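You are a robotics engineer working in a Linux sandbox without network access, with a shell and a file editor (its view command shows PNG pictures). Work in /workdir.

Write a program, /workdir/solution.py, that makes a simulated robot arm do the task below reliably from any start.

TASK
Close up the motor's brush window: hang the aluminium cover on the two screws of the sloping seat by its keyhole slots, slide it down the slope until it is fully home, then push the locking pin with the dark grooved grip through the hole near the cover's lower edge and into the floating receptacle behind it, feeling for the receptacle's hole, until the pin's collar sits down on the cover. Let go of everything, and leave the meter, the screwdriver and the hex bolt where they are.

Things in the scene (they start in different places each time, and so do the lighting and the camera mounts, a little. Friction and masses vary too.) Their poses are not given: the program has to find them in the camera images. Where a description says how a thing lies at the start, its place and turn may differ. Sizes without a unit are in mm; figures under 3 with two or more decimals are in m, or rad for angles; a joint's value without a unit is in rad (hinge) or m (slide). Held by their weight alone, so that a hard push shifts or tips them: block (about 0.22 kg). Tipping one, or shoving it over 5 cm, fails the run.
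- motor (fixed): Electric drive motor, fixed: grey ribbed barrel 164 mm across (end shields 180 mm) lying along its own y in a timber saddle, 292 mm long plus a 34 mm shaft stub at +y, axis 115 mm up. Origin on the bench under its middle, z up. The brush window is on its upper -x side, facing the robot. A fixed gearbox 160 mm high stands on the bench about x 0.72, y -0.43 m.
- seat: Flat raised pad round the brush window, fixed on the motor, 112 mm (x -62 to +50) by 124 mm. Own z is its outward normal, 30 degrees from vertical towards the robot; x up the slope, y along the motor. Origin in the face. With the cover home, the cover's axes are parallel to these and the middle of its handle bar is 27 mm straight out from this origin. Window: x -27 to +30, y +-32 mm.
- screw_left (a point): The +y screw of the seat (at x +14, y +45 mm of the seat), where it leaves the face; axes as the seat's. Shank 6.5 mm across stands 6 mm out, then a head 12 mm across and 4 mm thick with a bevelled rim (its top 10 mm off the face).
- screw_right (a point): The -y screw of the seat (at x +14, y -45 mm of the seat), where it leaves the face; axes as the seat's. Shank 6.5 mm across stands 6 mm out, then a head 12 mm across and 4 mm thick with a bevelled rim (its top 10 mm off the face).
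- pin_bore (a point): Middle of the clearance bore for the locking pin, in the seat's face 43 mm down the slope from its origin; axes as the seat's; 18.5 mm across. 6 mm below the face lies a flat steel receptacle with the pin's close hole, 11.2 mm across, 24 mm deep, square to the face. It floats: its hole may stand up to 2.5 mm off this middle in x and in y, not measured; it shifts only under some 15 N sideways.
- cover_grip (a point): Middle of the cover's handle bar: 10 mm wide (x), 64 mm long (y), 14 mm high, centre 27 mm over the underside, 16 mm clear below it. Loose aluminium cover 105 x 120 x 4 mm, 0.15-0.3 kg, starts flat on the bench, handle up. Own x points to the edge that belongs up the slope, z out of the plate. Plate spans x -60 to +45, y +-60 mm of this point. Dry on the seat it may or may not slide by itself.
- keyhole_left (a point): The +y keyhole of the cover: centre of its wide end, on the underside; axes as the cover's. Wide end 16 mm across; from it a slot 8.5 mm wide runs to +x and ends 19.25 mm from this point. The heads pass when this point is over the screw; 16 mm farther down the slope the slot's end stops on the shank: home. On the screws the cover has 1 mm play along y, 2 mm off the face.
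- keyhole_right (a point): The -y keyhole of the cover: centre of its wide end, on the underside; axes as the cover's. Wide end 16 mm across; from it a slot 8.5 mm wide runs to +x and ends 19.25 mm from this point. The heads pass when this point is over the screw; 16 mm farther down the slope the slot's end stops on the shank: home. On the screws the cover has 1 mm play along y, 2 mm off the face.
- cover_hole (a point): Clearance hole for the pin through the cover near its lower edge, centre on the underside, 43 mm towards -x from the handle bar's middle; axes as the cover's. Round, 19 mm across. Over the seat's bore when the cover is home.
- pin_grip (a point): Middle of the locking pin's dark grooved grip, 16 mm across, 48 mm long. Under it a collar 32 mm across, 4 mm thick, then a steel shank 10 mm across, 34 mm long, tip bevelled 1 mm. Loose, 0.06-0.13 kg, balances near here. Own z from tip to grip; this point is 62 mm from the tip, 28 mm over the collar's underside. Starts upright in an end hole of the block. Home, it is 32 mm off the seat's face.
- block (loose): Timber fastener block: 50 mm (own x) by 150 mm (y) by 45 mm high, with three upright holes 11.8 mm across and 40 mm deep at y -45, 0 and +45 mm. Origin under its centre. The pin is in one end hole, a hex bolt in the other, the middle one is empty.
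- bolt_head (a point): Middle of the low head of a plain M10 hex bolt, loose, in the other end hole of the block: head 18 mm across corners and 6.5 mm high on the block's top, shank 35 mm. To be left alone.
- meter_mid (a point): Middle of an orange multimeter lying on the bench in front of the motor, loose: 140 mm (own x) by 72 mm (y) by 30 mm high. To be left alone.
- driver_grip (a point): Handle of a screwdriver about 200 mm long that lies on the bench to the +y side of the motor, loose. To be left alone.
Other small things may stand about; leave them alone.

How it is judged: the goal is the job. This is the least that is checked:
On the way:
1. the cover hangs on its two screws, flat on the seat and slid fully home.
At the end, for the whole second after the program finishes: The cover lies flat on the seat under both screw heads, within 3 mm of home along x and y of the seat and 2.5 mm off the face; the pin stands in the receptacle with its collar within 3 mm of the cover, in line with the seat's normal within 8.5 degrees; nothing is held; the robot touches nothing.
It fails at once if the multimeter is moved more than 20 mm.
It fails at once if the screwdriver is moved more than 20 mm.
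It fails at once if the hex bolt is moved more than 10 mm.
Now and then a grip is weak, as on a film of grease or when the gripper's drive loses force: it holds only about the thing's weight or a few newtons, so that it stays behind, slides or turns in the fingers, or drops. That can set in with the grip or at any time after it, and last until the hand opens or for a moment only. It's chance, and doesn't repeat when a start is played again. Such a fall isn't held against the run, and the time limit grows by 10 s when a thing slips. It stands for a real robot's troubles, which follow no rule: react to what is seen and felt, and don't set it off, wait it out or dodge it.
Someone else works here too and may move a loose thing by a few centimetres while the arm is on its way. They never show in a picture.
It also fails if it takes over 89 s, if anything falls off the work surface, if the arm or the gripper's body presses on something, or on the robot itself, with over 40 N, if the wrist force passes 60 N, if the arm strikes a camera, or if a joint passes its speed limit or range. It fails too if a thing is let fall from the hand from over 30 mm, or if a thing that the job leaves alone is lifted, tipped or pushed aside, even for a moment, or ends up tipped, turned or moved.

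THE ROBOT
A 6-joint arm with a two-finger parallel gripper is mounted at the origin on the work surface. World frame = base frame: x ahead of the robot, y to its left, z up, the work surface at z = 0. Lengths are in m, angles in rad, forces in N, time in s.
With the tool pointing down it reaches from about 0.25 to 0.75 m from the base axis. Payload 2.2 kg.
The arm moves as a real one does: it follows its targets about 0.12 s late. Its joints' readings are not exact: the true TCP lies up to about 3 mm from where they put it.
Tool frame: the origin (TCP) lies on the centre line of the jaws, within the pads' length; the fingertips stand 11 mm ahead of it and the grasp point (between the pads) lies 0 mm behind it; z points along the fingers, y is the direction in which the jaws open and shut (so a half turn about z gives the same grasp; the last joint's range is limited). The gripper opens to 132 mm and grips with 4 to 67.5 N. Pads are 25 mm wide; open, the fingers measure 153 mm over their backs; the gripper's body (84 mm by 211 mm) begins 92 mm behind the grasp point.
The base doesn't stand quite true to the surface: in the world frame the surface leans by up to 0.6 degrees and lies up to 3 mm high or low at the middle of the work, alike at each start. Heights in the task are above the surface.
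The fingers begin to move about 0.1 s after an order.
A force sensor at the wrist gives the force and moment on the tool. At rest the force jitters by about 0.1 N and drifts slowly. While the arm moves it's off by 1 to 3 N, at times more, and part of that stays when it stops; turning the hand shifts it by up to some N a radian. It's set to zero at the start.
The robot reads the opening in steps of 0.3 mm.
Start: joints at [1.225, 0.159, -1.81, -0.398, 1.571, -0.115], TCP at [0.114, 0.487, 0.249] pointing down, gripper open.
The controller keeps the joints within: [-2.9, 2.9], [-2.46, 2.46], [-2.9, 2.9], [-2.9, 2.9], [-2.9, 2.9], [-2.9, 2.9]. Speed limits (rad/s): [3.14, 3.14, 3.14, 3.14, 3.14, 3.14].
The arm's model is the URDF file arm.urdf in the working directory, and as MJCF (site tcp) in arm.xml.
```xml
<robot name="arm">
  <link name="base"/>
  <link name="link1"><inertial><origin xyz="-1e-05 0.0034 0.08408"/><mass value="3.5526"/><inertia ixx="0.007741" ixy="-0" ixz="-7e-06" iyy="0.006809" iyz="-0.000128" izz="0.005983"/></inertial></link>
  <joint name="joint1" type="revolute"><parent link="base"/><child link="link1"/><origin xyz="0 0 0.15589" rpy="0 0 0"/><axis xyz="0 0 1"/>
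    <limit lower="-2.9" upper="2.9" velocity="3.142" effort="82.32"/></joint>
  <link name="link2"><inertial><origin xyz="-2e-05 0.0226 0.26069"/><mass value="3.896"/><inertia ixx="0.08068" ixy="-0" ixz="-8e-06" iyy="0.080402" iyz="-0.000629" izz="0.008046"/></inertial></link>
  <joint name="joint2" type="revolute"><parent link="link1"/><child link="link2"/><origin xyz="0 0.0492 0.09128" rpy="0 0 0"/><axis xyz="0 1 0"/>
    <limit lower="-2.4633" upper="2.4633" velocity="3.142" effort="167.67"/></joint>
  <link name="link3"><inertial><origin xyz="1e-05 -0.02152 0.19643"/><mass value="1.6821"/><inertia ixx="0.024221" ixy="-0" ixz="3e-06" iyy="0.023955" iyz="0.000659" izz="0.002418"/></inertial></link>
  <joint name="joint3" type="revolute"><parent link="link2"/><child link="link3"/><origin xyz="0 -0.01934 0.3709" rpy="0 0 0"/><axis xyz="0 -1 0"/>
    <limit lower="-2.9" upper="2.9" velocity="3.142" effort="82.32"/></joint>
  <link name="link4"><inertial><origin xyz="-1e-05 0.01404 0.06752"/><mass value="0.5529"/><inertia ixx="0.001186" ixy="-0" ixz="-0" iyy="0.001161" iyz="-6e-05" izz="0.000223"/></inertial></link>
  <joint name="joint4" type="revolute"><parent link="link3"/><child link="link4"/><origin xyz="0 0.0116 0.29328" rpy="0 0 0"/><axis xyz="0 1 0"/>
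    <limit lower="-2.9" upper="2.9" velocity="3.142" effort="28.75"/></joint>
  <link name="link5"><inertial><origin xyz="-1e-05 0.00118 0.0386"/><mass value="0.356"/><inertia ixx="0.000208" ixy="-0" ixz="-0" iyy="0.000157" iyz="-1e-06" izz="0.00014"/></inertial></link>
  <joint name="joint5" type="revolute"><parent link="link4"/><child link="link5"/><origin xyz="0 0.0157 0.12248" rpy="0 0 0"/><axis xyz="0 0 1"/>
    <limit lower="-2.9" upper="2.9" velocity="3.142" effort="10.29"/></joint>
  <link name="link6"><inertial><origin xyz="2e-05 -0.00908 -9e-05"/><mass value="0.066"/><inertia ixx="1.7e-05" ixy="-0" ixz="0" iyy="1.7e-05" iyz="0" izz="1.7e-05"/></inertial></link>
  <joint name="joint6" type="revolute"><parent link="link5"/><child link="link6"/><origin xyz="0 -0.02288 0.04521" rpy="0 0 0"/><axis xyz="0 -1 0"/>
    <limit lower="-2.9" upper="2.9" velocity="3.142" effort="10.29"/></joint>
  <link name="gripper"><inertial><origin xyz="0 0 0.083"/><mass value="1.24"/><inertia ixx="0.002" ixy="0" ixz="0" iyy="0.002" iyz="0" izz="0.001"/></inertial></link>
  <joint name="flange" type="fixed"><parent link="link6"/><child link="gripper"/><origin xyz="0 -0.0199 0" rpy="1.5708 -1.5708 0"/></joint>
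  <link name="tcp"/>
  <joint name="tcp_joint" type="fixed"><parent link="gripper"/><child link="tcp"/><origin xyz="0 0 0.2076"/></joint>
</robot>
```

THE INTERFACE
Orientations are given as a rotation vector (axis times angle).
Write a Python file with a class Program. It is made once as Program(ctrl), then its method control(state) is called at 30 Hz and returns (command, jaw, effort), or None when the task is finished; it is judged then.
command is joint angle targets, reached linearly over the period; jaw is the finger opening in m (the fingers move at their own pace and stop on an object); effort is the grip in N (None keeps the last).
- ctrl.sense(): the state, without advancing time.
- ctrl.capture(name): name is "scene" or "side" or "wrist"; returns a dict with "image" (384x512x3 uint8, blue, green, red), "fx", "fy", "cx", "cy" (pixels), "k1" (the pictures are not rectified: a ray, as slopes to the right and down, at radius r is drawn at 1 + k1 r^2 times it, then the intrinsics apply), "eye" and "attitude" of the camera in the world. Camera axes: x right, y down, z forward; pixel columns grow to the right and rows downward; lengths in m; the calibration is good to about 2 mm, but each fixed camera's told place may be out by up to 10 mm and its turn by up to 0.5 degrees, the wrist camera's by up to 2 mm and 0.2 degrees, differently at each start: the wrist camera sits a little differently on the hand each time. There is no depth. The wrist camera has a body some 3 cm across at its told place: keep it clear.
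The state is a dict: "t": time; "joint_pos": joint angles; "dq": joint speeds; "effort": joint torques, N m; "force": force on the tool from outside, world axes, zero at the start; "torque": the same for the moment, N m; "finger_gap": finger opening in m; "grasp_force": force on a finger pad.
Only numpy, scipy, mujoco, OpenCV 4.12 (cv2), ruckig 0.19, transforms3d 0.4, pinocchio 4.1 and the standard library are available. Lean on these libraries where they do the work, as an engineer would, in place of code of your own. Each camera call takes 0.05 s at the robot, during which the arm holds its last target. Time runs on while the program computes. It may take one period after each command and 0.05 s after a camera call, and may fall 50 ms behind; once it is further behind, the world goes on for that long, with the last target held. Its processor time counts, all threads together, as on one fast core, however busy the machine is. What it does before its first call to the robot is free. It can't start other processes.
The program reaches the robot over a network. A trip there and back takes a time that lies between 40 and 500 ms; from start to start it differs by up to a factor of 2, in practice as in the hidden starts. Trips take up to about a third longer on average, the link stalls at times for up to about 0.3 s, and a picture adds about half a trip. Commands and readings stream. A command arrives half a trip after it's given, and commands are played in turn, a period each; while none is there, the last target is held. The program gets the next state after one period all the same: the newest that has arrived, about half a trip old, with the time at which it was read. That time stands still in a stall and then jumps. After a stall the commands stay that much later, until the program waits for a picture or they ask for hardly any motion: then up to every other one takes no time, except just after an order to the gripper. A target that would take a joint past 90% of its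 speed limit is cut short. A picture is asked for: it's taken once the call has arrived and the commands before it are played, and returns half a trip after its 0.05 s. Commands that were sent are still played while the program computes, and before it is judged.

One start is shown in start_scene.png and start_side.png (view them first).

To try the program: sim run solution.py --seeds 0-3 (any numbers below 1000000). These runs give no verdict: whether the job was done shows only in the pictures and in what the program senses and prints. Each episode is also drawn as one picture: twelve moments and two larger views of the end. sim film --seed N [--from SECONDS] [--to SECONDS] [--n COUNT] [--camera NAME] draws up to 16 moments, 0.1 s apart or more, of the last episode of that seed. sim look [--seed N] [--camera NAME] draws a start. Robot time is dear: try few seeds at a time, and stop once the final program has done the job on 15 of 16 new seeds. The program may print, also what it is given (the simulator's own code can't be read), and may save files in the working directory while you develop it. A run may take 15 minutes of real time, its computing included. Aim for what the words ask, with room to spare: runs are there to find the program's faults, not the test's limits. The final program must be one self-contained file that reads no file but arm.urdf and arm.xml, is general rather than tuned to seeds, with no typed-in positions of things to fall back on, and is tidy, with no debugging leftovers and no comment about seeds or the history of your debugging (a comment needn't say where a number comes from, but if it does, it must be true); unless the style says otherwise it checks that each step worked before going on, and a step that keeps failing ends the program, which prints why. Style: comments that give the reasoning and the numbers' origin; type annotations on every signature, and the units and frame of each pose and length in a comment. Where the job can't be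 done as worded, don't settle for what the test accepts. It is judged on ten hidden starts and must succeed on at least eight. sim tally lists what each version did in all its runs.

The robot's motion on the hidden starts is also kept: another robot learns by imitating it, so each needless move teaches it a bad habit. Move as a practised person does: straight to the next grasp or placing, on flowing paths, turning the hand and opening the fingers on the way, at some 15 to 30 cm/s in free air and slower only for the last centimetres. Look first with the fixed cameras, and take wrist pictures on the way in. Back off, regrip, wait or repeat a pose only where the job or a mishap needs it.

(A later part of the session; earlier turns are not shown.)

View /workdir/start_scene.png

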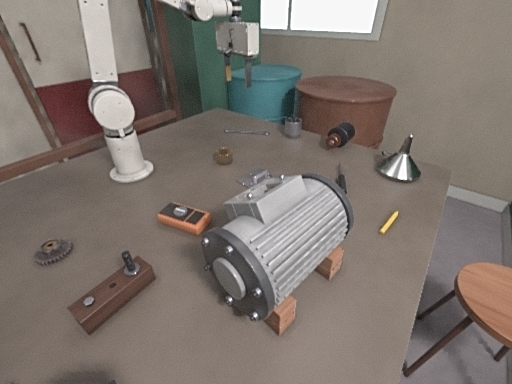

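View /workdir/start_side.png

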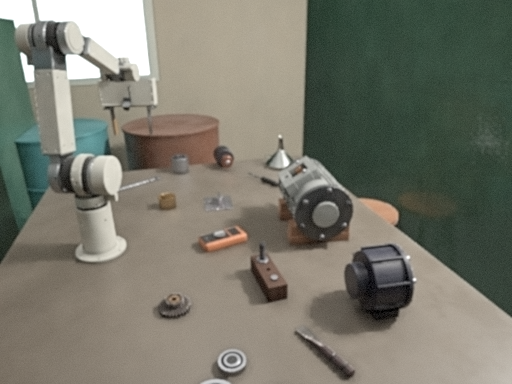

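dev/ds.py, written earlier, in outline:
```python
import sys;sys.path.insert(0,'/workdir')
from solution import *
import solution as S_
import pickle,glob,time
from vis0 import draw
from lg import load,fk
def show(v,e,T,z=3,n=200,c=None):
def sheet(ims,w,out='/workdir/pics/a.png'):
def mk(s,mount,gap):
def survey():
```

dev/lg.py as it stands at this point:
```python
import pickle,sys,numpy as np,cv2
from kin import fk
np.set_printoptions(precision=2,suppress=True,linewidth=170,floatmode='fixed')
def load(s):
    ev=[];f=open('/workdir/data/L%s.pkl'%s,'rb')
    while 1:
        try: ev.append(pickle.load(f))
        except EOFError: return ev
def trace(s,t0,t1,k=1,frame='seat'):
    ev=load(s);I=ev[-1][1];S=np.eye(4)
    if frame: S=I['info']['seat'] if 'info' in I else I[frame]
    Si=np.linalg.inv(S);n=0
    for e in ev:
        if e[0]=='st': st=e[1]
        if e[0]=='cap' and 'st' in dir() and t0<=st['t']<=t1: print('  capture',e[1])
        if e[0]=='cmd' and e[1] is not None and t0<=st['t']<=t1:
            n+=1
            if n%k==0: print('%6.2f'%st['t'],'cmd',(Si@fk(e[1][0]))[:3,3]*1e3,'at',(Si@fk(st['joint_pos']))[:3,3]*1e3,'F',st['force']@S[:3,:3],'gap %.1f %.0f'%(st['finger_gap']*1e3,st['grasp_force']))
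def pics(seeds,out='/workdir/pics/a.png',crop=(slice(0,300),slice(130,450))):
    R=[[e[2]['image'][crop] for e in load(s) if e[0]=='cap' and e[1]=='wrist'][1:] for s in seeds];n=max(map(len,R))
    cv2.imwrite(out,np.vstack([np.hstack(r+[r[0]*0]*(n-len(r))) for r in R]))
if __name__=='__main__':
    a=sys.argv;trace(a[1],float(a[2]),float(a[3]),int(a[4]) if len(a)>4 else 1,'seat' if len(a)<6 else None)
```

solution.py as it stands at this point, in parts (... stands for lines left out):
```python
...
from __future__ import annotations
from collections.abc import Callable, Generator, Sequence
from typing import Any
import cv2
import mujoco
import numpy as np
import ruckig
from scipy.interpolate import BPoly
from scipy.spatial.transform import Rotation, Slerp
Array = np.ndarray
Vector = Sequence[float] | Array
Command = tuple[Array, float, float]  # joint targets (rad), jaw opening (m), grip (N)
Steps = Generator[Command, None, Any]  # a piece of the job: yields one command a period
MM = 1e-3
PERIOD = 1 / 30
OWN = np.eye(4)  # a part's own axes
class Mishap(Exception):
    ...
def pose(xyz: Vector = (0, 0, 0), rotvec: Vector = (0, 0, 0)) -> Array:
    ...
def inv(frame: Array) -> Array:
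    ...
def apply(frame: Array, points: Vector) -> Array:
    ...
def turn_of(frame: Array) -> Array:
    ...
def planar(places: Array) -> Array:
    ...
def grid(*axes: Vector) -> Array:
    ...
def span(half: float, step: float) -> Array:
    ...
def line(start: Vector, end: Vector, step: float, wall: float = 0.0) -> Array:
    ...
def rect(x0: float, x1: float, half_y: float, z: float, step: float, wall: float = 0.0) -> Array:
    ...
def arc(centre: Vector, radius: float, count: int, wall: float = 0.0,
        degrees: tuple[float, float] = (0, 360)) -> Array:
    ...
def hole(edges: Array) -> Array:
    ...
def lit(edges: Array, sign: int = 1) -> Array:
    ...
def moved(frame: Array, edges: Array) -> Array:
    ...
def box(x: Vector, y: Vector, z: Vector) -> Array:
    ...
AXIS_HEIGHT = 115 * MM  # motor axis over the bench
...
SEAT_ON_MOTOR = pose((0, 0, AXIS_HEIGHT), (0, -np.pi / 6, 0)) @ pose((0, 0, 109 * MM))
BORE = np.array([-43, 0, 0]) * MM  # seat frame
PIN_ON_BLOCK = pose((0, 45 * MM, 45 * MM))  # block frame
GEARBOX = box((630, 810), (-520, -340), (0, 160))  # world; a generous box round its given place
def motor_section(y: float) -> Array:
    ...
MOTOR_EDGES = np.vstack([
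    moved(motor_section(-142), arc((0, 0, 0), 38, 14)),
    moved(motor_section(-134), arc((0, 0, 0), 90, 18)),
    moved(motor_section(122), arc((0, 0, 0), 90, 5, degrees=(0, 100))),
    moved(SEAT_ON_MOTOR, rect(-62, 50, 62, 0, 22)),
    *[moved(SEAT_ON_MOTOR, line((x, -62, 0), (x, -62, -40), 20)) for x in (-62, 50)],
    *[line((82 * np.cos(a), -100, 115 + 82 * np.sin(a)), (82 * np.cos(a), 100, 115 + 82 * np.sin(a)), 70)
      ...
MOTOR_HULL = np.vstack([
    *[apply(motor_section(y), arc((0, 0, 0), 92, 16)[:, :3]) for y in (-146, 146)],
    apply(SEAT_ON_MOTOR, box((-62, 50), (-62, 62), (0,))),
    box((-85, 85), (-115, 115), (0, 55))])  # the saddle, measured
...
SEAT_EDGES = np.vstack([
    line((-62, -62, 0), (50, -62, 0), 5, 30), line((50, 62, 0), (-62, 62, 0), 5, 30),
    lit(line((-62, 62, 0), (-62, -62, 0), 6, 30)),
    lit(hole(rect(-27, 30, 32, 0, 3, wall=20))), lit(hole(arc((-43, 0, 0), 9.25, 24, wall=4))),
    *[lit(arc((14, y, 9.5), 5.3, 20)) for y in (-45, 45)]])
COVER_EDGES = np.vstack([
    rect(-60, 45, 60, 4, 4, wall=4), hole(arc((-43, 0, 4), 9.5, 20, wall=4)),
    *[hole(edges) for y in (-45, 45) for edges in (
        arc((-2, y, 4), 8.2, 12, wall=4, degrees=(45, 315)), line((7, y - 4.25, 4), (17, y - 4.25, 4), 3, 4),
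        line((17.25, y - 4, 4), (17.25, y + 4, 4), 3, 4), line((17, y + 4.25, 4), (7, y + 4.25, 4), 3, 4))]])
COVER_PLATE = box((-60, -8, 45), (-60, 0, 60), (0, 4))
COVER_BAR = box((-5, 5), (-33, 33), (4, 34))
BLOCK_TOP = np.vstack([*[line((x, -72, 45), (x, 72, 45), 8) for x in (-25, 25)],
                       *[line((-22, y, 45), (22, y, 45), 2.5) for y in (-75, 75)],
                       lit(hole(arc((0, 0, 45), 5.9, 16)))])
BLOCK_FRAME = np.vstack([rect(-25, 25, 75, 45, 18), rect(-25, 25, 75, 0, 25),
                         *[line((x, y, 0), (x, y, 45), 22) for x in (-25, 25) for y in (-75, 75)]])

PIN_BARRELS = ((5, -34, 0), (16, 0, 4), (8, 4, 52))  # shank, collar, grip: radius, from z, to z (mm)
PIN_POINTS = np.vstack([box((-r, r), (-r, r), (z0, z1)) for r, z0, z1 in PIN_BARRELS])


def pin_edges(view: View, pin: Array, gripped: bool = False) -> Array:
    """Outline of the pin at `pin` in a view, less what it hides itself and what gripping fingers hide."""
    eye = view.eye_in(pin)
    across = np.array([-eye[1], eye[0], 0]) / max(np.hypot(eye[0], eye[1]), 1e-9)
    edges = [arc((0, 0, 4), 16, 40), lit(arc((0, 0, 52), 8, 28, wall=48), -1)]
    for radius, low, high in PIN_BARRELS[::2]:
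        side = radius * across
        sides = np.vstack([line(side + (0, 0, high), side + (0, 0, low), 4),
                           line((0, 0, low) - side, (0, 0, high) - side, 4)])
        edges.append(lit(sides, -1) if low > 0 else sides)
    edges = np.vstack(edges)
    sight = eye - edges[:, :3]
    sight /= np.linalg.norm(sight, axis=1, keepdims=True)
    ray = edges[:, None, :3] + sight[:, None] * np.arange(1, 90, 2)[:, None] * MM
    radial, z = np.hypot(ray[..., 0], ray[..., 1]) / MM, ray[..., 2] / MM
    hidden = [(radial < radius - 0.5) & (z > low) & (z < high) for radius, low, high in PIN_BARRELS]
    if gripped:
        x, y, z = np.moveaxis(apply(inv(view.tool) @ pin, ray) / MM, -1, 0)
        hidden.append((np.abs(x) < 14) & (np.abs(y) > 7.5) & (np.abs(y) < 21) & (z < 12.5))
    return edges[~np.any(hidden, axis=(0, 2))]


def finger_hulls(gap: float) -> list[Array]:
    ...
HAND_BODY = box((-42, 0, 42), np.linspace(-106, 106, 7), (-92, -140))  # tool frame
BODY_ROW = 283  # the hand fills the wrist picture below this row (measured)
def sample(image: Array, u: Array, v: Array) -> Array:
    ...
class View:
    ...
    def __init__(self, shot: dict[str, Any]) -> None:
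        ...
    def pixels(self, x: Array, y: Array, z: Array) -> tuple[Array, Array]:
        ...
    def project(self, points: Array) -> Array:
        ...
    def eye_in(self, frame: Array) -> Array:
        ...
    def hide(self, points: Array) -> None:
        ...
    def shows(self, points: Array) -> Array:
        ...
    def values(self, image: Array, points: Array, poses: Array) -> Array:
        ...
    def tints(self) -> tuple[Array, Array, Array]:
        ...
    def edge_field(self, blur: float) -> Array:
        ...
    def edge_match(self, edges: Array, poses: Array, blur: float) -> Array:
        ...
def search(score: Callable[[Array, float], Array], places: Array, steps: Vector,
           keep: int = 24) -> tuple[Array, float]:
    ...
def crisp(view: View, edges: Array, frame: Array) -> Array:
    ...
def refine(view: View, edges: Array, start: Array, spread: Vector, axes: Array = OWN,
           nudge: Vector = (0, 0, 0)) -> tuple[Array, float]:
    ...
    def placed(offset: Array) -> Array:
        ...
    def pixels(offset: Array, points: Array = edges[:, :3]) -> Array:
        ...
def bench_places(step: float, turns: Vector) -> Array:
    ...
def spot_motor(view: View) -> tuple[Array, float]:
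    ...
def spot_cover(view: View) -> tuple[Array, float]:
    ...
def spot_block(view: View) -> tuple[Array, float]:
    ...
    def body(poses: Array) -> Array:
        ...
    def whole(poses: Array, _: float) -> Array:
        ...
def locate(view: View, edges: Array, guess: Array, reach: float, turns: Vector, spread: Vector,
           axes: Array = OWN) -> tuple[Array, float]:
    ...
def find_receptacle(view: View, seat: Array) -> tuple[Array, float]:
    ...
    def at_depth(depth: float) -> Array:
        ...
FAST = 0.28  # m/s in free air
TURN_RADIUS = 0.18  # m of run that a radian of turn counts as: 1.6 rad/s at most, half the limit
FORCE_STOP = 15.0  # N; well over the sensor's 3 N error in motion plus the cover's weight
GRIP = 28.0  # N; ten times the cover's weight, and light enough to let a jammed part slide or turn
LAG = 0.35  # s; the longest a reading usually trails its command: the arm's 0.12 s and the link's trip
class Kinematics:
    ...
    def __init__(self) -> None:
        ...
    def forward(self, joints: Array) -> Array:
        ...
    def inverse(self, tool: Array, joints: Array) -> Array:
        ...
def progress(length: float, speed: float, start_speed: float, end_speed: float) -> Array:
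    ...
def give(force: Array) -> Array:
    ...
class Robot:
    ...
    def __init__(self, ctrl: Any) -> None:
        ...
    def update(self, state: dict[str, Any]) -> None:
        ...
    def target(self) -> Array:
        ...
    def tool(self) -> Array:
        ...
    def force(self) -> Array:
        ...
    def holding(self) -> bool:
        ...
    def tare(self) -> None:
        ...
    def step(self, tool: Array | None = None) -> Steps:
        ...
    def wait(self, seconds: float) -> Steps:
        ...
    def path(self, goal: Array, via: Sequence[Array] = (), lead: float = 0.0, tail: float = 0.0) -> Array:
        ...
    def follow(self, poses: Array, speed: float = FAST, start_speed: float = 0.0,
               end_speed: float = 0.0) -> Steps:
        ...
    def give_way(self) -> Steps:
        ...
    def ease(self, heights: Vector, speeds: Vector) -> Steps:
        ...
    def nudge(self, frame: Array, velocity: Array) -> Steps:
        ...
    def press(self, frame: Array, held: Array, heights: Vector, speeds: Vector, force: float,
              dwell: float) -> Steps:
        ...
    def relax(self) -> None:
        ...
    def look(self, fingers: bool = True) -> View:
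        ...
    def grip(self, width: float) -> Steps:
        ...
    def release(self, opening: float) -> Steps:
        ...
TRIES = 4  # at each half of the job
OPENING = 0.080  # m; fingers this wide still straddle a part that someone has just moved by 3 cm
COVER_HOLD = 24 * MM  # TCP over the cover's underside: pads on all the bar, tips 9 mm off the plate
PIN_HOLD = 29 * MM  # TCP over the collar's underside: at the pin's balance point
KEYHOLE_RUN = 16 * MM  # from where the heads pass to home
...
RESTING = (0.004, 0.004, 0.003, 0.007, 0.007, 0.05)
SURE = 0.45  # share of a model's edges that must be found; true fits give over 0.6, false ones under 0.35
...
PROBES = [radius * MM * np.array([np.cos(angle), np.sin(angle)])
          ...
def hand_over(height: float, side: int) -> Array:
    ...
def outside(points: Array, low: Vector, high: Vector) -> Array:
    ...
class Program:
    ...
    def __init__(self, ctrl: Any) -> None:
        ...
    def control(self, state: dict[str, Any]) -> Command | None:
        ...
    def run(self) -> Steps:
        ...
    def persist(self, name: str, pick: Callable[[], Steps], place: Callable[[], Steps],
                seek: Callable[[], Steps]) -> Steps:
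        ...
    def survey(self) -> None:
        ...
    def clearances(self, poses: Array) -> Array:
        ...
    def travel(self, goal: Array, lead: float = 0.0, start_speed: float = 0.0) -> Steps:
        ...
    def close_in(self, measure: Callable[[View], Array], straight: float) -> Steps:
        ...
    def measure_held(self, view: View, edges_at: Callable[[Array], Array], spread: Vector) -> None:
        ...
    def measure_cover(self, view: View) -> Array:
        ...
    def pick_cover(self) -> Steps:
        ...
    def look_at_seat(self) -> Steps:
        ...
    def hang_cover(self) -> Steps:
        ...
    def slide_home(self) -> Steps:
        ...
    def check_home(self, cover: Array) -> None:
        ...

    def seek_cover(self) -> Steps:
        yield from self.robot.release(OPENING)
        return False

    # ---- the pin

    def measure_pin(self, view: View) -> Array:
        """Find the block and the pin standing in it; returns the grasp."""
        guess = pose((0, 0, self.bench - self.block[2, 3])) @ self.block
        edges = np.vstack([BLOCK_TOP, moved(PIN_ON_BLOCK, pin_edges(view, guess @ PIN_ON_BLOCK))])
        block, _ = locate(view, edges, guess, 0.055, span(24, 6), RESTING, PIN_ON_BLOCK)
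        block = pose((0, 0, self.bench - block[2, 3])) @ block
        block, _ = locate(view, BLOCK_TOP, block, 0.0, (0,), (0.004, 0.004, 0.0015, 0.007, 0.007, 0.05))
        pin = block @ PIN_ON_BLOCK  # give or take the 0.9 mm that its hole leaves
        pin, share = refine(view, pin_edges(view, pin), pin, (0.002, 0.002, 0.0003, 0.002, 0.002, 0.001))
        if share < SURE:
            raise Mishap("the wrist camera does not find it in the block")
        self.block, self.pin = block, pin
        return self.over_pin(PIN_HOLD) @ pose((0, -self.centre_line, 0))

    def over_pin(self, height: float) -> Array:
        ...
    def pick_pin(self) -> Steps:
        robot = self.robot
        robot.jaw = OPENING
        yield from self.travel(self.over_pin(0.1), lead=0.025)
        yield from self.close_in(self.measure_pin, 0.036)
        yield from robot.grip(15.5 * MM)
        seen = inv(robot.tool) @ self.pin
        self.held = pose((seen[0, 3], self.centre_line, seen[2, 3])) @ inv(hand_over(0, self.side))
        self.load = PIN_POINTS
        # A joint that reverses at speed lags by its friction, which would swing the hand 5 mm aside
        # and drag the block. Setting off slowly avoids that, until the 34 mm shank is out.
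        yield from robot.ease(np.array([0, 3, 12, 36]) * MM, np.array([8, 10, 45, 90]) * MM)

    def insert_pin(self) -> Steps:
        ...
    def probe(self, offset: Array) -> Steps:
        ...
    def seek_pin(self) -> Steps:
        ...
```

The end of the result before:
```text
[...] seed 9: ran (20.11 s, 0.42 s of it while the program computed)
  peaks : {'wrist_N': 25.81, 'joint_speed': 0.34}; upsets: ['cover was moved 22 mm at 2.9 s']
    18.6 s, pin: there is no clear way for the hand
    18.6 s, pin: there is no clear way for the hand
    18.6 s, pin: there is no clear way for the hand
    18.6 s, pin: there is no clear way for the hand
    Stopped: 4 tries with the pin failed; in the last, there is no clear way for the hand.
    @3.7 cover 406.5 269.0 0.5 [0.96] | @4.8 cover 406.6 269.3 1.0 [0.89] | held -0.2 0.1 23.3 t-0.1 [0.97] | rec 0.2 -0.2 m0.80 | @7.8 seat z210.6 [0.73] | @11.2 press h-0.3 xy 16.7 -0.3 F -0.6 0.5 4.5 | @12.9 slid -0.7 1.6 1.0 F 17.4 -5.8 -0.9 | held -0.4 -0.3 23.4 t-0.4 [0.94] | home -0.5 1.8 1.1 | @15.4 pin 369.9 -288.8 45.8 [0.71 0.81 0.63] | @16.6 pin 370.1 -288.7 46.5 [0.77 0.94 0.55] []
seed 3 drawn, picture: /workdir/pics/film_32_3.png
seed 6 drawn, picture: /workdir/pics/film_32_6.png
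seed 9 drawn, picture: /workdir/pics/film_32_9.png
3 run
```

```bash
cd /workdir/dev; cat > replay.py <<'E'
"""Replay a log through the current solution (valid while it asks for pictures in the same order)."""
from ds import *
class End(Exception): pass
class Ctrl:
    def __init__(s,ev): s.caps=[e for e in ev if e[0]=='cap'];s.sen=[e[1] for e in ev if e[0]=='sense']
    def sense(s): return s.sen.pop(0)
    def capture(s,n):
        if not s.caps: raise End
        e=s.caps.pop(0);assert e[1]==n;return e[2]
def replay(seed):
    ev=load(seed);p=S_.Program(Ctrl(ev))
    try:
        for e in ev:
            if e[0]=='st' and p.control(e[1]) is None: break
    except End: pass
    return p
E
cat > t4.py <<'E'
from replay import *
ims=[]
_r=S_.refine
def r(v,e,*a,**k):
    T,q=_r(v,e,*a,**k)
    if sys._getframe(1).f_code.co_name=='measure_pin': ims.append(show(v,e,T,z=6,n=90,c=(0,0,.025)))
    return T,q
S_.refine=r
_c=S_.Program.clearances
def c(s,poses):
    x=_c(s,poses);s.last=(poses,x);return x
S_.Program.clearances=c
for s in (3,6,9):
    p=replay(s);P,x=p.last;print(np.c_[P[::6,:3,3],x[::6]]*1e3)
sheet(ims[:6],3)
E
OPENBLAS_NUM_THREADS=1 python3 t4.py; python3 lg.py 9 8 13.6 3
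```

View /workdir/pics/a.png

```text
  8.19 cmd [-61.06  98.05 102.08] at [-63.04  99.36 101.79] F [-3.31  0.10 -1.94] gap 9.8 28
  8.29 cmd [-56.97  92.83 101.15] at [-62.65  99.31 101.99] F [-3.34  0.19 -1.78] gap 9.8 28
  8.39 cmd [-47.85  81.19  98.85] at [-62.09  99.28 102.24] F [-4.15  0.35 -2.38] gap 9.8 28
  8.49 cmd [-34.21  63.80  94.69] at [-59.31  97.44 102.65] F [-4.14  0.89 -1.73] gap 9.8 28
  8.59 cmd [-18.41  43.65  88.32] at [-53.62  90.89 101.69] F [-4.49  2.03 -1.12] gap 9.8 28
  8.69 cmd [-3.12 24.15 79.32] at [-43.80  78.33  98.90] F [-4.23  2.31 -2.12] gap 9.8 28
  8.79 cmd [ 8.73  9.06 67.68] at [-29.60  60.63  94.63] F [-3.47  1.63 -1.13] gap 9.8 28
  8.89 cmd [14.52  1.70 56.09] at [-13.68  40.53  88.17] F [-0.69  0.88 -2.60] gap 9.8 28
  8.99 cmd [15.89 -0.03 48.95] at [ 1.12 21.49 79.02] F [-2.39  0.06 -2.60] gap 9.8 28
  9.09 cmd [16.06 -0.24 45.35] at [11.67  7.38 67.47] F [-3.99 -1.42 -1.69] gap 9.8 28
  9.19 cmd [16.05 -0.24 44.22] at [14.57  1.06 55.31] F [-2.82 -0.10 -3.03] gap 9.8 28
  9.29 cmd [16.05 -0.24 41.62] at [14.38 -0.66 47.68] F [-3.24  0.05 -3.02] gap 9.8 28
  9.39 cmd [16.05 -0.24 39.37] at [14.76 -1.45 45.18] F [-3.42  0.39 -2.47] gap 9.8 28
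  9.49 cmd [16.05 -0.24 37.61] at [15.60 -2.04 44.22] F [-3.24  0.21 -1.84] gap 9.8 28
  9.59 cmd [16.05 -0.24 36.23] at [15.66 -2.62 42.03] F [-3.75  0.11 -1.73] gap 9.8 28
  9.69 cmd [16.05 -0.24 35.03] at [15.43 -2.69 39.59] F [-3.35 -0.16 -2.15] gap 9.8 28
  9.79 cmd [16.05 -0.24 33.83] at [15.62 -1.80 37.63] F [-3.07  0.22 -1.64] gap 9.8 28
  9.89 cmd [16.05 -0.24 32.63] at [15.82 -1.12 36.16] F [-2.76  0.01 -1.91] gap 9.8 28
  9.99 cmd [16.05 -0.24 31.43] at [15.99 -0.61 34.90] F [-3.20  0.35 -2.34] gap 9.8 28
 10.09 cmd [16.05 -0.24 30.23] at [16.07 -0.33 33.65] F [-3.66  0.21 -1.90] gap 9.8 28
 10.19 cmd [16.05 -0.23 29.03] at [16.08 -0.21 32.41] F [-3.17  0.23 -1.97] gap 9.8 28
 10.29 cmd [16.04 -0.23 27.90] at [16.08 -0.18 31.19] F [-3.05  0.21 -2.00] gap 9.8 28
 10.39 cmd [16.04 -0.23 26.88] at [16.07 -0.18 29.98] F [-2.98  0.13 -2.35] gap 9.8 28
 10.49 cmd [16.04 -0.23 25.96] at [16.06 -0.19 28.79] F [-3.43  0.46 -1.96] gap 9.8 28
 10.59 cmd [16.04 -0.23 25.06] at [16.04 -0.21 27.67] F [-3.32  0.21 -1.90] gap 9.8 28
 10.69 cmd [16.04 -0.23 24.16] at [16.04 -0.22 26.67] F [-3.58  0.07 -2.14] gap 9.8 28
 10.79 cmd [16.04 -0.23 23.26] at [16.05 -0.22 25.76] F [-3.41  0.12 -1.84] gap 9.8 28
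 10.89 cmd [16.04 -0.23 22.36] at [16.06 -0.23 24.87] F [-2.90  0.19 -1.94] gap 9.8 28
 10.99 cmd [16.04 -0.23 21.46] at [16.06 -0.24 23.98] F [-2.99  0.49 -2.04] gap 9.8 28
 11.09 cmd [16.04 -0.23 20.56] at [16.07 -0.24 23.09] F [-3.51  0.76 -0.57] gap 9.8 28
 11.19 cmd [14.71 -0.23 20.32] at [16.98 -0.62 23.06] F [-4.16  0.61  4.96] gap 9.8 28
 11.29 cmd [12.71 -0.23 20.49] at [17.85 -0.95 23.04] F [-4.98  0.93 10.27] gap 9.8 28
 11.39 cmd [10.71 -0.23 20.79] at [18.51 -1.20 23.04] F [-4.75  0.56 10.11] gap 9.8 28
 11.49 cmd [ 8.71 -0.23 20.91] at [18.70 -1.25 23.08] F [-3.18  0.08  2.35] gap 9.8 28
 11.59 cmd [ 6.71 -0.23 21.02] at [17.73 -0.90 23.03] F [-1.78 -0.77 11.62] gap 9.8 28
 11.69 cmd [ 4.71 -0.23 21.32] at [16.75 -0.52 23.00] F [-0.87 -0.83 17.28] gap 9.8 28
 11.79 cmd [ 2.71 -0.22 21.62] at [15.75 -0.13 22.97] F [-0.26 -0.61 19.63] gap 9.8 28
 11.89 cmd [ 0.71 -0.22 21.93] at [13.93  0.71 22.96] F [-0.17 -1.57 19.78] gap 9.8 28
 11.99 cmd [-1.29 -0.22 22.23] at [11.85  1.43 22.96] F [ 0.49 -0.42 18.80] gap 9.8 28
 12.09 cmd [-3.22 -0.22 22.53] at [ 9.60  1.72 22.96] F [-0.32  0.17 17.41] gap 9.8 28
 12.19 cmd [-4.84 -0.22 22.83] at [ 7.21  1.29 22.96] F [-0.06 -1.85 15.97] gap 9.8 28
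 12.29 cmd [-6.12 -0.22 23.13] at [ 4.81  1.27 22.97] F [ 0.03 -1.57 15.24] gap 9.8 28
 12.39 cmd [-7.14 -0.22 23.43] at [ 2.57  1.28 22.96] F [-0.08 -1.22 14.40] gap 9.8 28
 12.49 cmd [-8.14 -0.22 23.73] at [ 0.66  1.29 22.97] F [-0.52 -1.79 13.50] gap 9.8 28
 12.59 cmd [-9.08 -0.26 23.92] at [-0.36  1.36 23.08] F [ 7.44 -4.31  3.22] gap 9.8 28
 12.69 cmd [-9.73 -0.36 23.89] at [-0.57  1.39 23.47] F [10.20 -4.92  1.24] gap 9.8 28
 12.79 cmd [-10.17  -0.50  23.74] at [-0.84  1.42 24.01] F [12.49 -5.67 -2.08] gap 9.8 28
  capture wrist
 13.14 cmd [-5.61  0.43 23.98] at [-1.17  1.43 24.60] F [ 20.28  -7.57 -10.07] gap 9.8 28
 13.24 cmd [-5.61  0.43 23.98] at [-1.17  1.43 24.61] F [ 20.40  -7.74 -10.19] gap 9.8 28
 13.34 cmd [-5.61  0.43 23.98] at [-1.16  1.43 24.61] F [ 18.34  -7.08 -11.28] gap 9.8 28
 13.44 cmd [-5.61  0.43 24.17] at [-2.06  1.64 24.06] F [-3.07  0.71 -0.79] gap 27.3 0
 13.54 cmd [-5.63  0.43 27.01] at [-2.69  1.82 23.71] F [-1.67  0.53  0.37] gap 54.4 0
Traceback (most recent call last):
  File "/workdir/dev/t4.py", line 14, in <module>
    p=replay(s);P,x=p.last;print(np.c_[P[::6,:3,3],x[::6]]*1e3)
  File "/workdir/dev/replay.py", line 11, in replay
    ev=load(seed);p=S_.Program(Ctrl(ev))
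                    ~~~~~~~~~~^^^^^^^^^^
  File "/workdir/solution.py", line 720, in __init__
    self.ctrl, self.robot = ctrl, Robot(ctrl)
                                  ~~~~~^^^^^^
  File "/workdir/solution.py", line 521, in __init__
    self.ctrl, self.kin = ctrl, Kinematics()
                                ~~~~~~~~~~^^
  File "/workdir/solution.py", line 473, in __init__
    self.model = mujoco.MjModel.from_xml_path("arm.xml")
                 ~~~~~~~~~~~~~~~~~~~~~~~~~~~~^^^^^^^^^^^
ValueError: ParseXML: Error opening file 'arm.xml'
```

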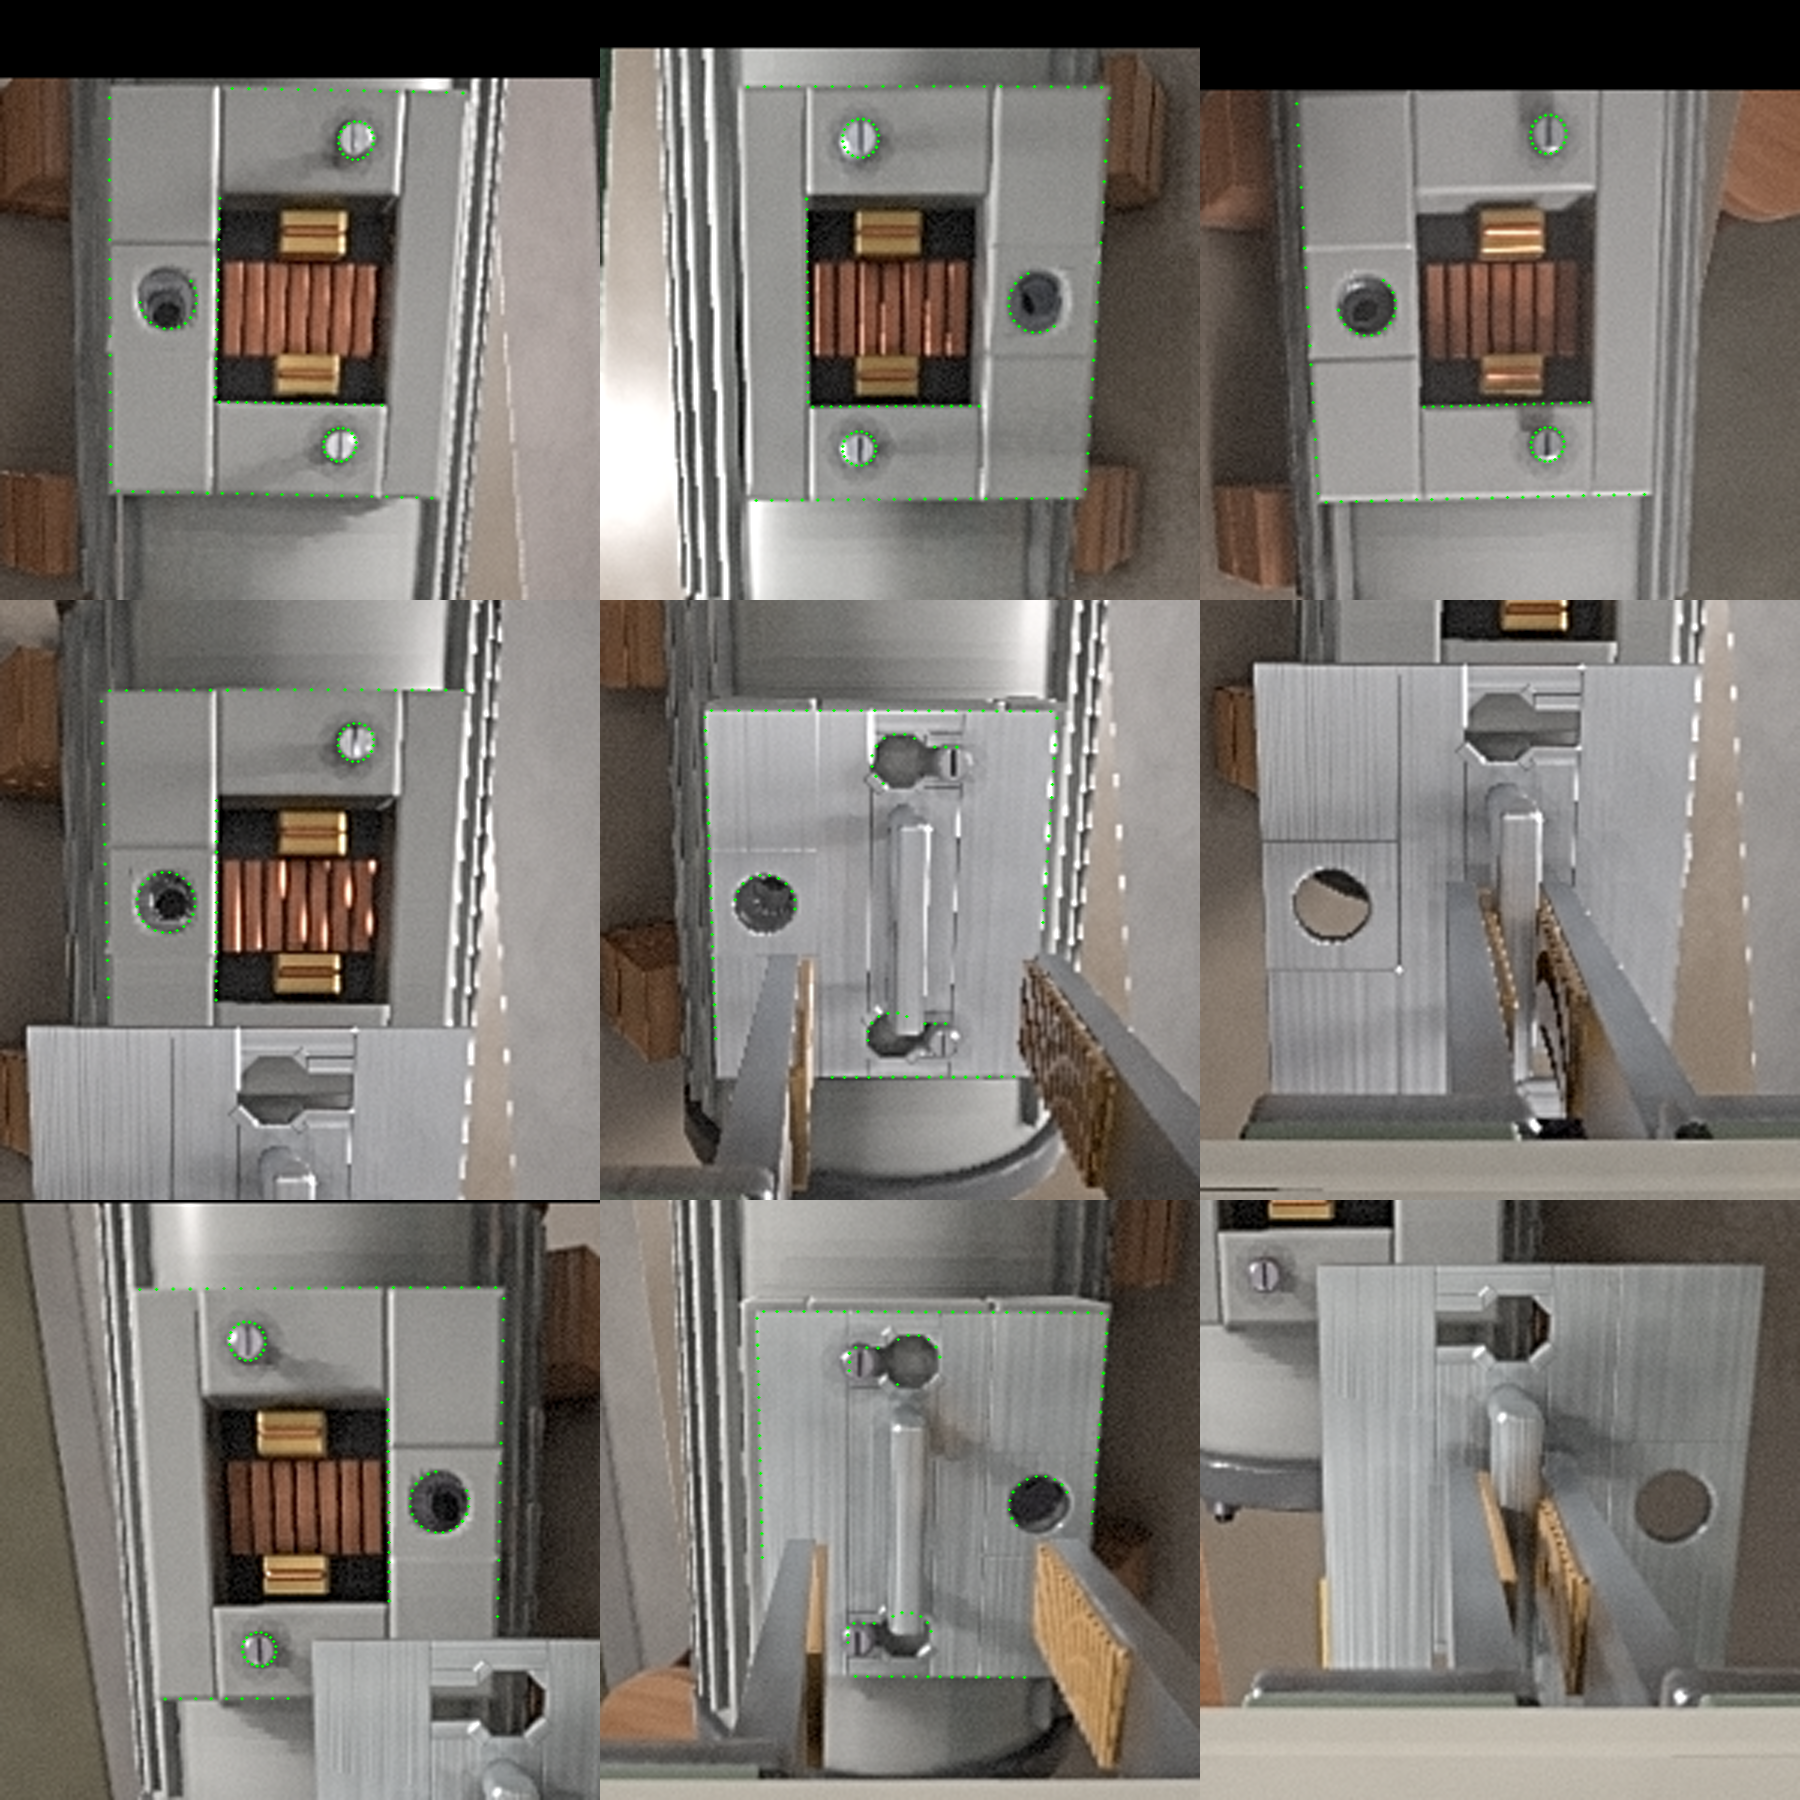

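```bash
cd /workdir/dev; ln -sf ../arm.xml arm.xml; OPENBLAS_NUM_THREADS=1 python3 t4.py
```

View /workdir/pics/a.png

```text
14.9 s, pin: the wrist camera does not find it in the block
17.0 s, pin: the wrist camera does not find it in the block
17.0 s, pin: there is no clear way for the hand
17.0 s, pin: there is no clear way for the hand
Stopped: 4 tries with the pin failed; in the last, there is no clear way for the hand.
[[462.45 287.57  76.10 107.71  75.71 195.71  11.79 581.78  15.01]
 [462.45 287.77 118.82 107.83  79.99 195.83  11.80 581.98  57.73]
 [462.41 287.85 137.87 107.89  99.04 195.89  24.72 582.06  76.78]
 [462.35 287.93 154.09 107.94 115.19 195.94  40.94 582.14  93.00]
 [462.27 287.98 167.02 107.97 119.89 195.97  53.87 582.19 105.93]
 [462.18 288.02 176.21 108.00 119.98 196.00  63.07 582.23 115.13]
 [462.09 288.04 181.22 108.01 120.07 196.01  68.08 582.25 120.14]
 [462.00 288.04 181.60 108.01 120.16 196.01  68.45 582.25 120.51]
 [461.93 288.01 176.89 108.00 120.23 196.00  63.74 582.22 115.80]
 [461.87 287.97 166.64 107.97 120.29 195.97  53.50 582.17 105.56]
 [461.84 287.89 150.42 107.92 111.59 195.92  37.27 582.10  89.33]]
17.6 s, pin: there is no clear way for the hand
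17.6 s, pin: there is no clear way for the hand
17.6 s, pin: there is no clear way for the hand
17.6 s, pin: there is no clear way for the hand
Stopped: 4 tries with the pin failed; in the last, there is no clear way for the hand.
[[ 420.15 -291.44  113.03   80.44  220.21  158.21  -22.47  101.25    0.02]
 [ 420.64 -286.51  174.57  120.42  214.20  152.20    8.56  107.65   61.51]
 [ 422.39 -268.77  238.81  159.37  201.96  132.63   72.48  173.79  125.52]
 [ 425.92 -241.14  291.74  171.41  216.59  134.28  125.30  183.14  178.49]
 [ 431.81 -206.79  332.49  184.70  210.64  113.37  166.35  175.16  219.73]
 [ 440.60 -168.90  360.22  193.53  203.12  123.63  194.73  166.94  248.31]
 [ 452.86 -130.66  374.05  193.69  189.24  130.12  209.42  192.31  263.18]
 [ 469.15  -95.25  373.11  182.05  181.43  122.03  209.42  226.49  263.34]
 [ 490.03  -65.84  356.55  156.30  165.98   98.15  193.87  248.83  247.87]
 [ 516.06  -45.62  323.50  114.75  134.02   57.28  162.06  255.97  215.87]
 [ 547.80  -37.76  273.10   56.47   90.64   -1.83  162.59  257.64  166.12]]
18.6 s, pin: there is no clear way for the hand
18.6 s, pin: there is no clear way for the hand
18.6 s, pin: there is no clear way for the hand
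18.6 s, pin: there is no clear way for the hand
Stopped: 4 tries with the pin failed; in the last, there is no clear way for the hand.
[[ 369.77 -288.93  110.99  172.77  234.95   97.31  -22.72  149.62   -1.33]
 [ 371.24 -285.68  172.53  199.35  234.54  110.01    8.53  149.86   60.12]
 [ 377.23 -273.86  236.79  238.18  231.88  159.88   72.48  175.29  124.18]
 [ 387.59 -255.28  289.77  246.54  261.11  139.21  125.36  220.58  177.22]
 [ 402.08 -231.90  330.58  242.88  278.54  137.45  166.43  204.28  218.50]
 [ 420.44 -205.68  358.37  235.53  255.02  149.75  194.73  184.35  247.05]
 [ 442.43 -178.60  372.27  221.45  227.02  148.51  209.28  160.85  261.86]
 [ 467.79 -152.62  371.41  198.05  195.27  133.16  209.15  179.63  262.00]
 [ 496.28 -129.72  354.93  163.31  169.84  103.14  193.50  193.82  246.62]
 [ 527.64 -111.85  321.95  115.81  134.02   57.93  161.40  209.36  214.76]
 [ 561.64 -100.99  271.61   54.87   88.93   -3.11  135.60  182.25  165.10]]
```

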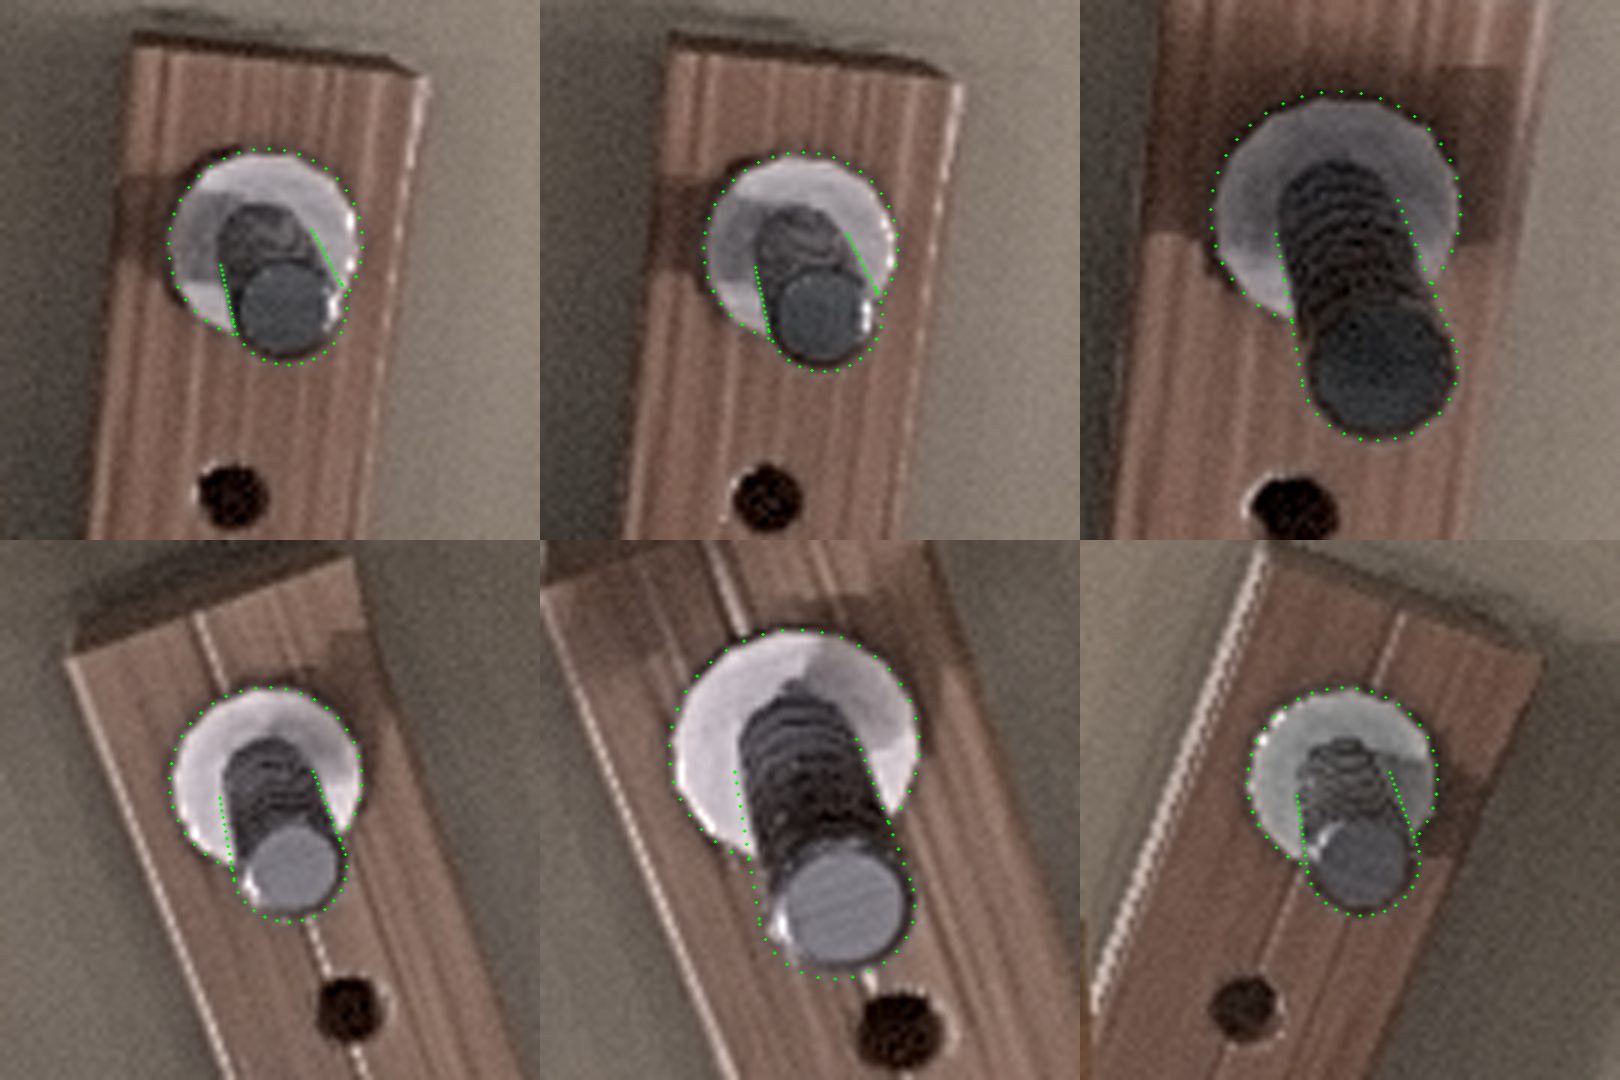

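```bash
cd /workdir/dev; python3 - <<'E'
p='p1_vision.py';t=open(p).read()
t=t.replace("edges = [arc((0, 0, 4), 16, 40), lit(arc((0, 0, 52), 8, 28, wall=48), -1)]","edges = [arc((0, 0, PP[0]), PP[1], 40), lit(arc((0, 0, PP[2]), PP[3], 28, wall=48), PP[5])]").replace("side = radius * across","side = (PP[4] if low>0 else radius) * across").replace("def pin_edges","PP=[4,16,52,8,8,-1]\ndef pin_edges")
open('../solution.py','w').write(t+open('p2_motion.py').read()+open('p3_job.py').read())
E
cat > t5.py <<'E'
from replay import *
C=[]
_r=S_.refine
def r(v,e,*a,**k):
    T,q=_r(v,e,*a,**k)
    if sys._getframe(1).f_code.co_name=='measure_pin': C.append((v,T))
    return T,q
S_.refine=r
for s in (3,6,9): replay(s)
for I,V in survey():
  for n in('pin_hi','pin_lo'):
    T,q=locate(V[n],BLOCK_TOP,I['B'],.04,span(18,6),RESTING);C.append((V[n],T@PIN_ON_BLOCK))
def ev(pp):
    S_.PP[:]=pp;return np.array([_r(v,pin_edges(v,T),T,(0.002, 0.002, 0.0003, 0.002, 0.002, 0.001))[1] for v,T in C])
b=[3.5,15.6,51.5,7.5,7.5,-1]
for it in range(2):
  for i,vals in enumerate([(2,3,3.5,4),(15.2,15.4,15.6,15.8,16),(50,51,51.5,52),(7.2,7.4,7.6,7.8,8),(7.1,7.3,7.5,7.7,8),(-1,0)]):
    sc=[ev(b[:i]+[x]+b[i+1:]).mean() for x in vals];b[i]=vals[np.argmax(sc)];print(i,vals,np.array(sc))
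print(b,ev(b))
E
OPENBLAS_NUM_THREADS=1 python3 t5.py | tail -8
```

```text
Stopped: 4 tries with the pin failed; in the last, there is no clear way for the hand.
0 (2, 3, 3.5, 4) [0.92 0.93 0.93 0.93]
1 (15.2, 15.4, 15.6, 15.8, 16) [0.85 0.92 0.93 0.93 0.84]
2 (50, 51, 51.5, 52) [0.99 0.99 0.93 0.94]
3 (7.2, 7.4, 7.6, 7.8, 8) [1.00 1.00 0.98 0.93 0.92]
4 (7.1, 7.3, 7.5, 7.7, 8) [1.00 1.00 1.00 0.59 0.61]
5 (-1, 0) [1.00 1.00]
0 (2, 3, 3.5, 4) [1.00 1.00 1.00 1.00]
Traceback (most recent call last):
  File "/workdir/dev/t5.py", line 18, in <module>
    sc=[ev(b[:i]+[x]+b[i+1:]).mean() for x in vals];b[i]=vals[np.argmax(sc)];print(i,vals,np.array(sc))
        ~~^^^^^^^^^^^^^^^^^^^
  File "/workdir/dev/t5.py", line 14, in ev
    S_.PP[:]=pp;return np.array([_r(v,pin_edges(v,T),T,(0.002, 0.002, 0.0003, 0.002, 0.002, 0.001))[1] for v,T in C])
                                 ~~^^^^^^^^^^^^^^^^^^^^^^^^^^^^^^^^^^^^^^^^^^^^^^^^^^^^^^^^^^^^^^^^
  File "/workdir/solution.py", line 334, in refine
    edges = edges[view.shows(apply(start, edges[:, :3]))]
                  ~~~~~~~~~~^^^^^^^^^^^^^^^^^^^^^^^^^^^^
  File "/workdir/solution.py", line 266, in shows
    return sample(self.clear, *self.project(points).T[:, None])[0] > 0.99
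           ~~~~~~^^^^^^^^^^^^^^^^^^^^^^^^^^^^^^^^^^^^^^^^^^^^^^
  File "/workdir/solution.py", line 225, in sample
    return cv2.remap(image, np.ascontiguousarray(u, np.float32), np.ascontiguousarray(v, np.float32),
           ~~~~~~~~~^^^^^^^^^^^^^^^^^^^^^^^^^^^^^^^^^^^^^^^^^^^^^^^^^^^^^^^^^^^^^^^^^^^^^^^^^^^^^^^^^
cv2.error: OpenCV(4.12.0) /io/opencv/modules/imgproc/src/imgwarp.cpp:1703: error: (-215:Assertion failed) !_map1.empty() in function 'remap'
```

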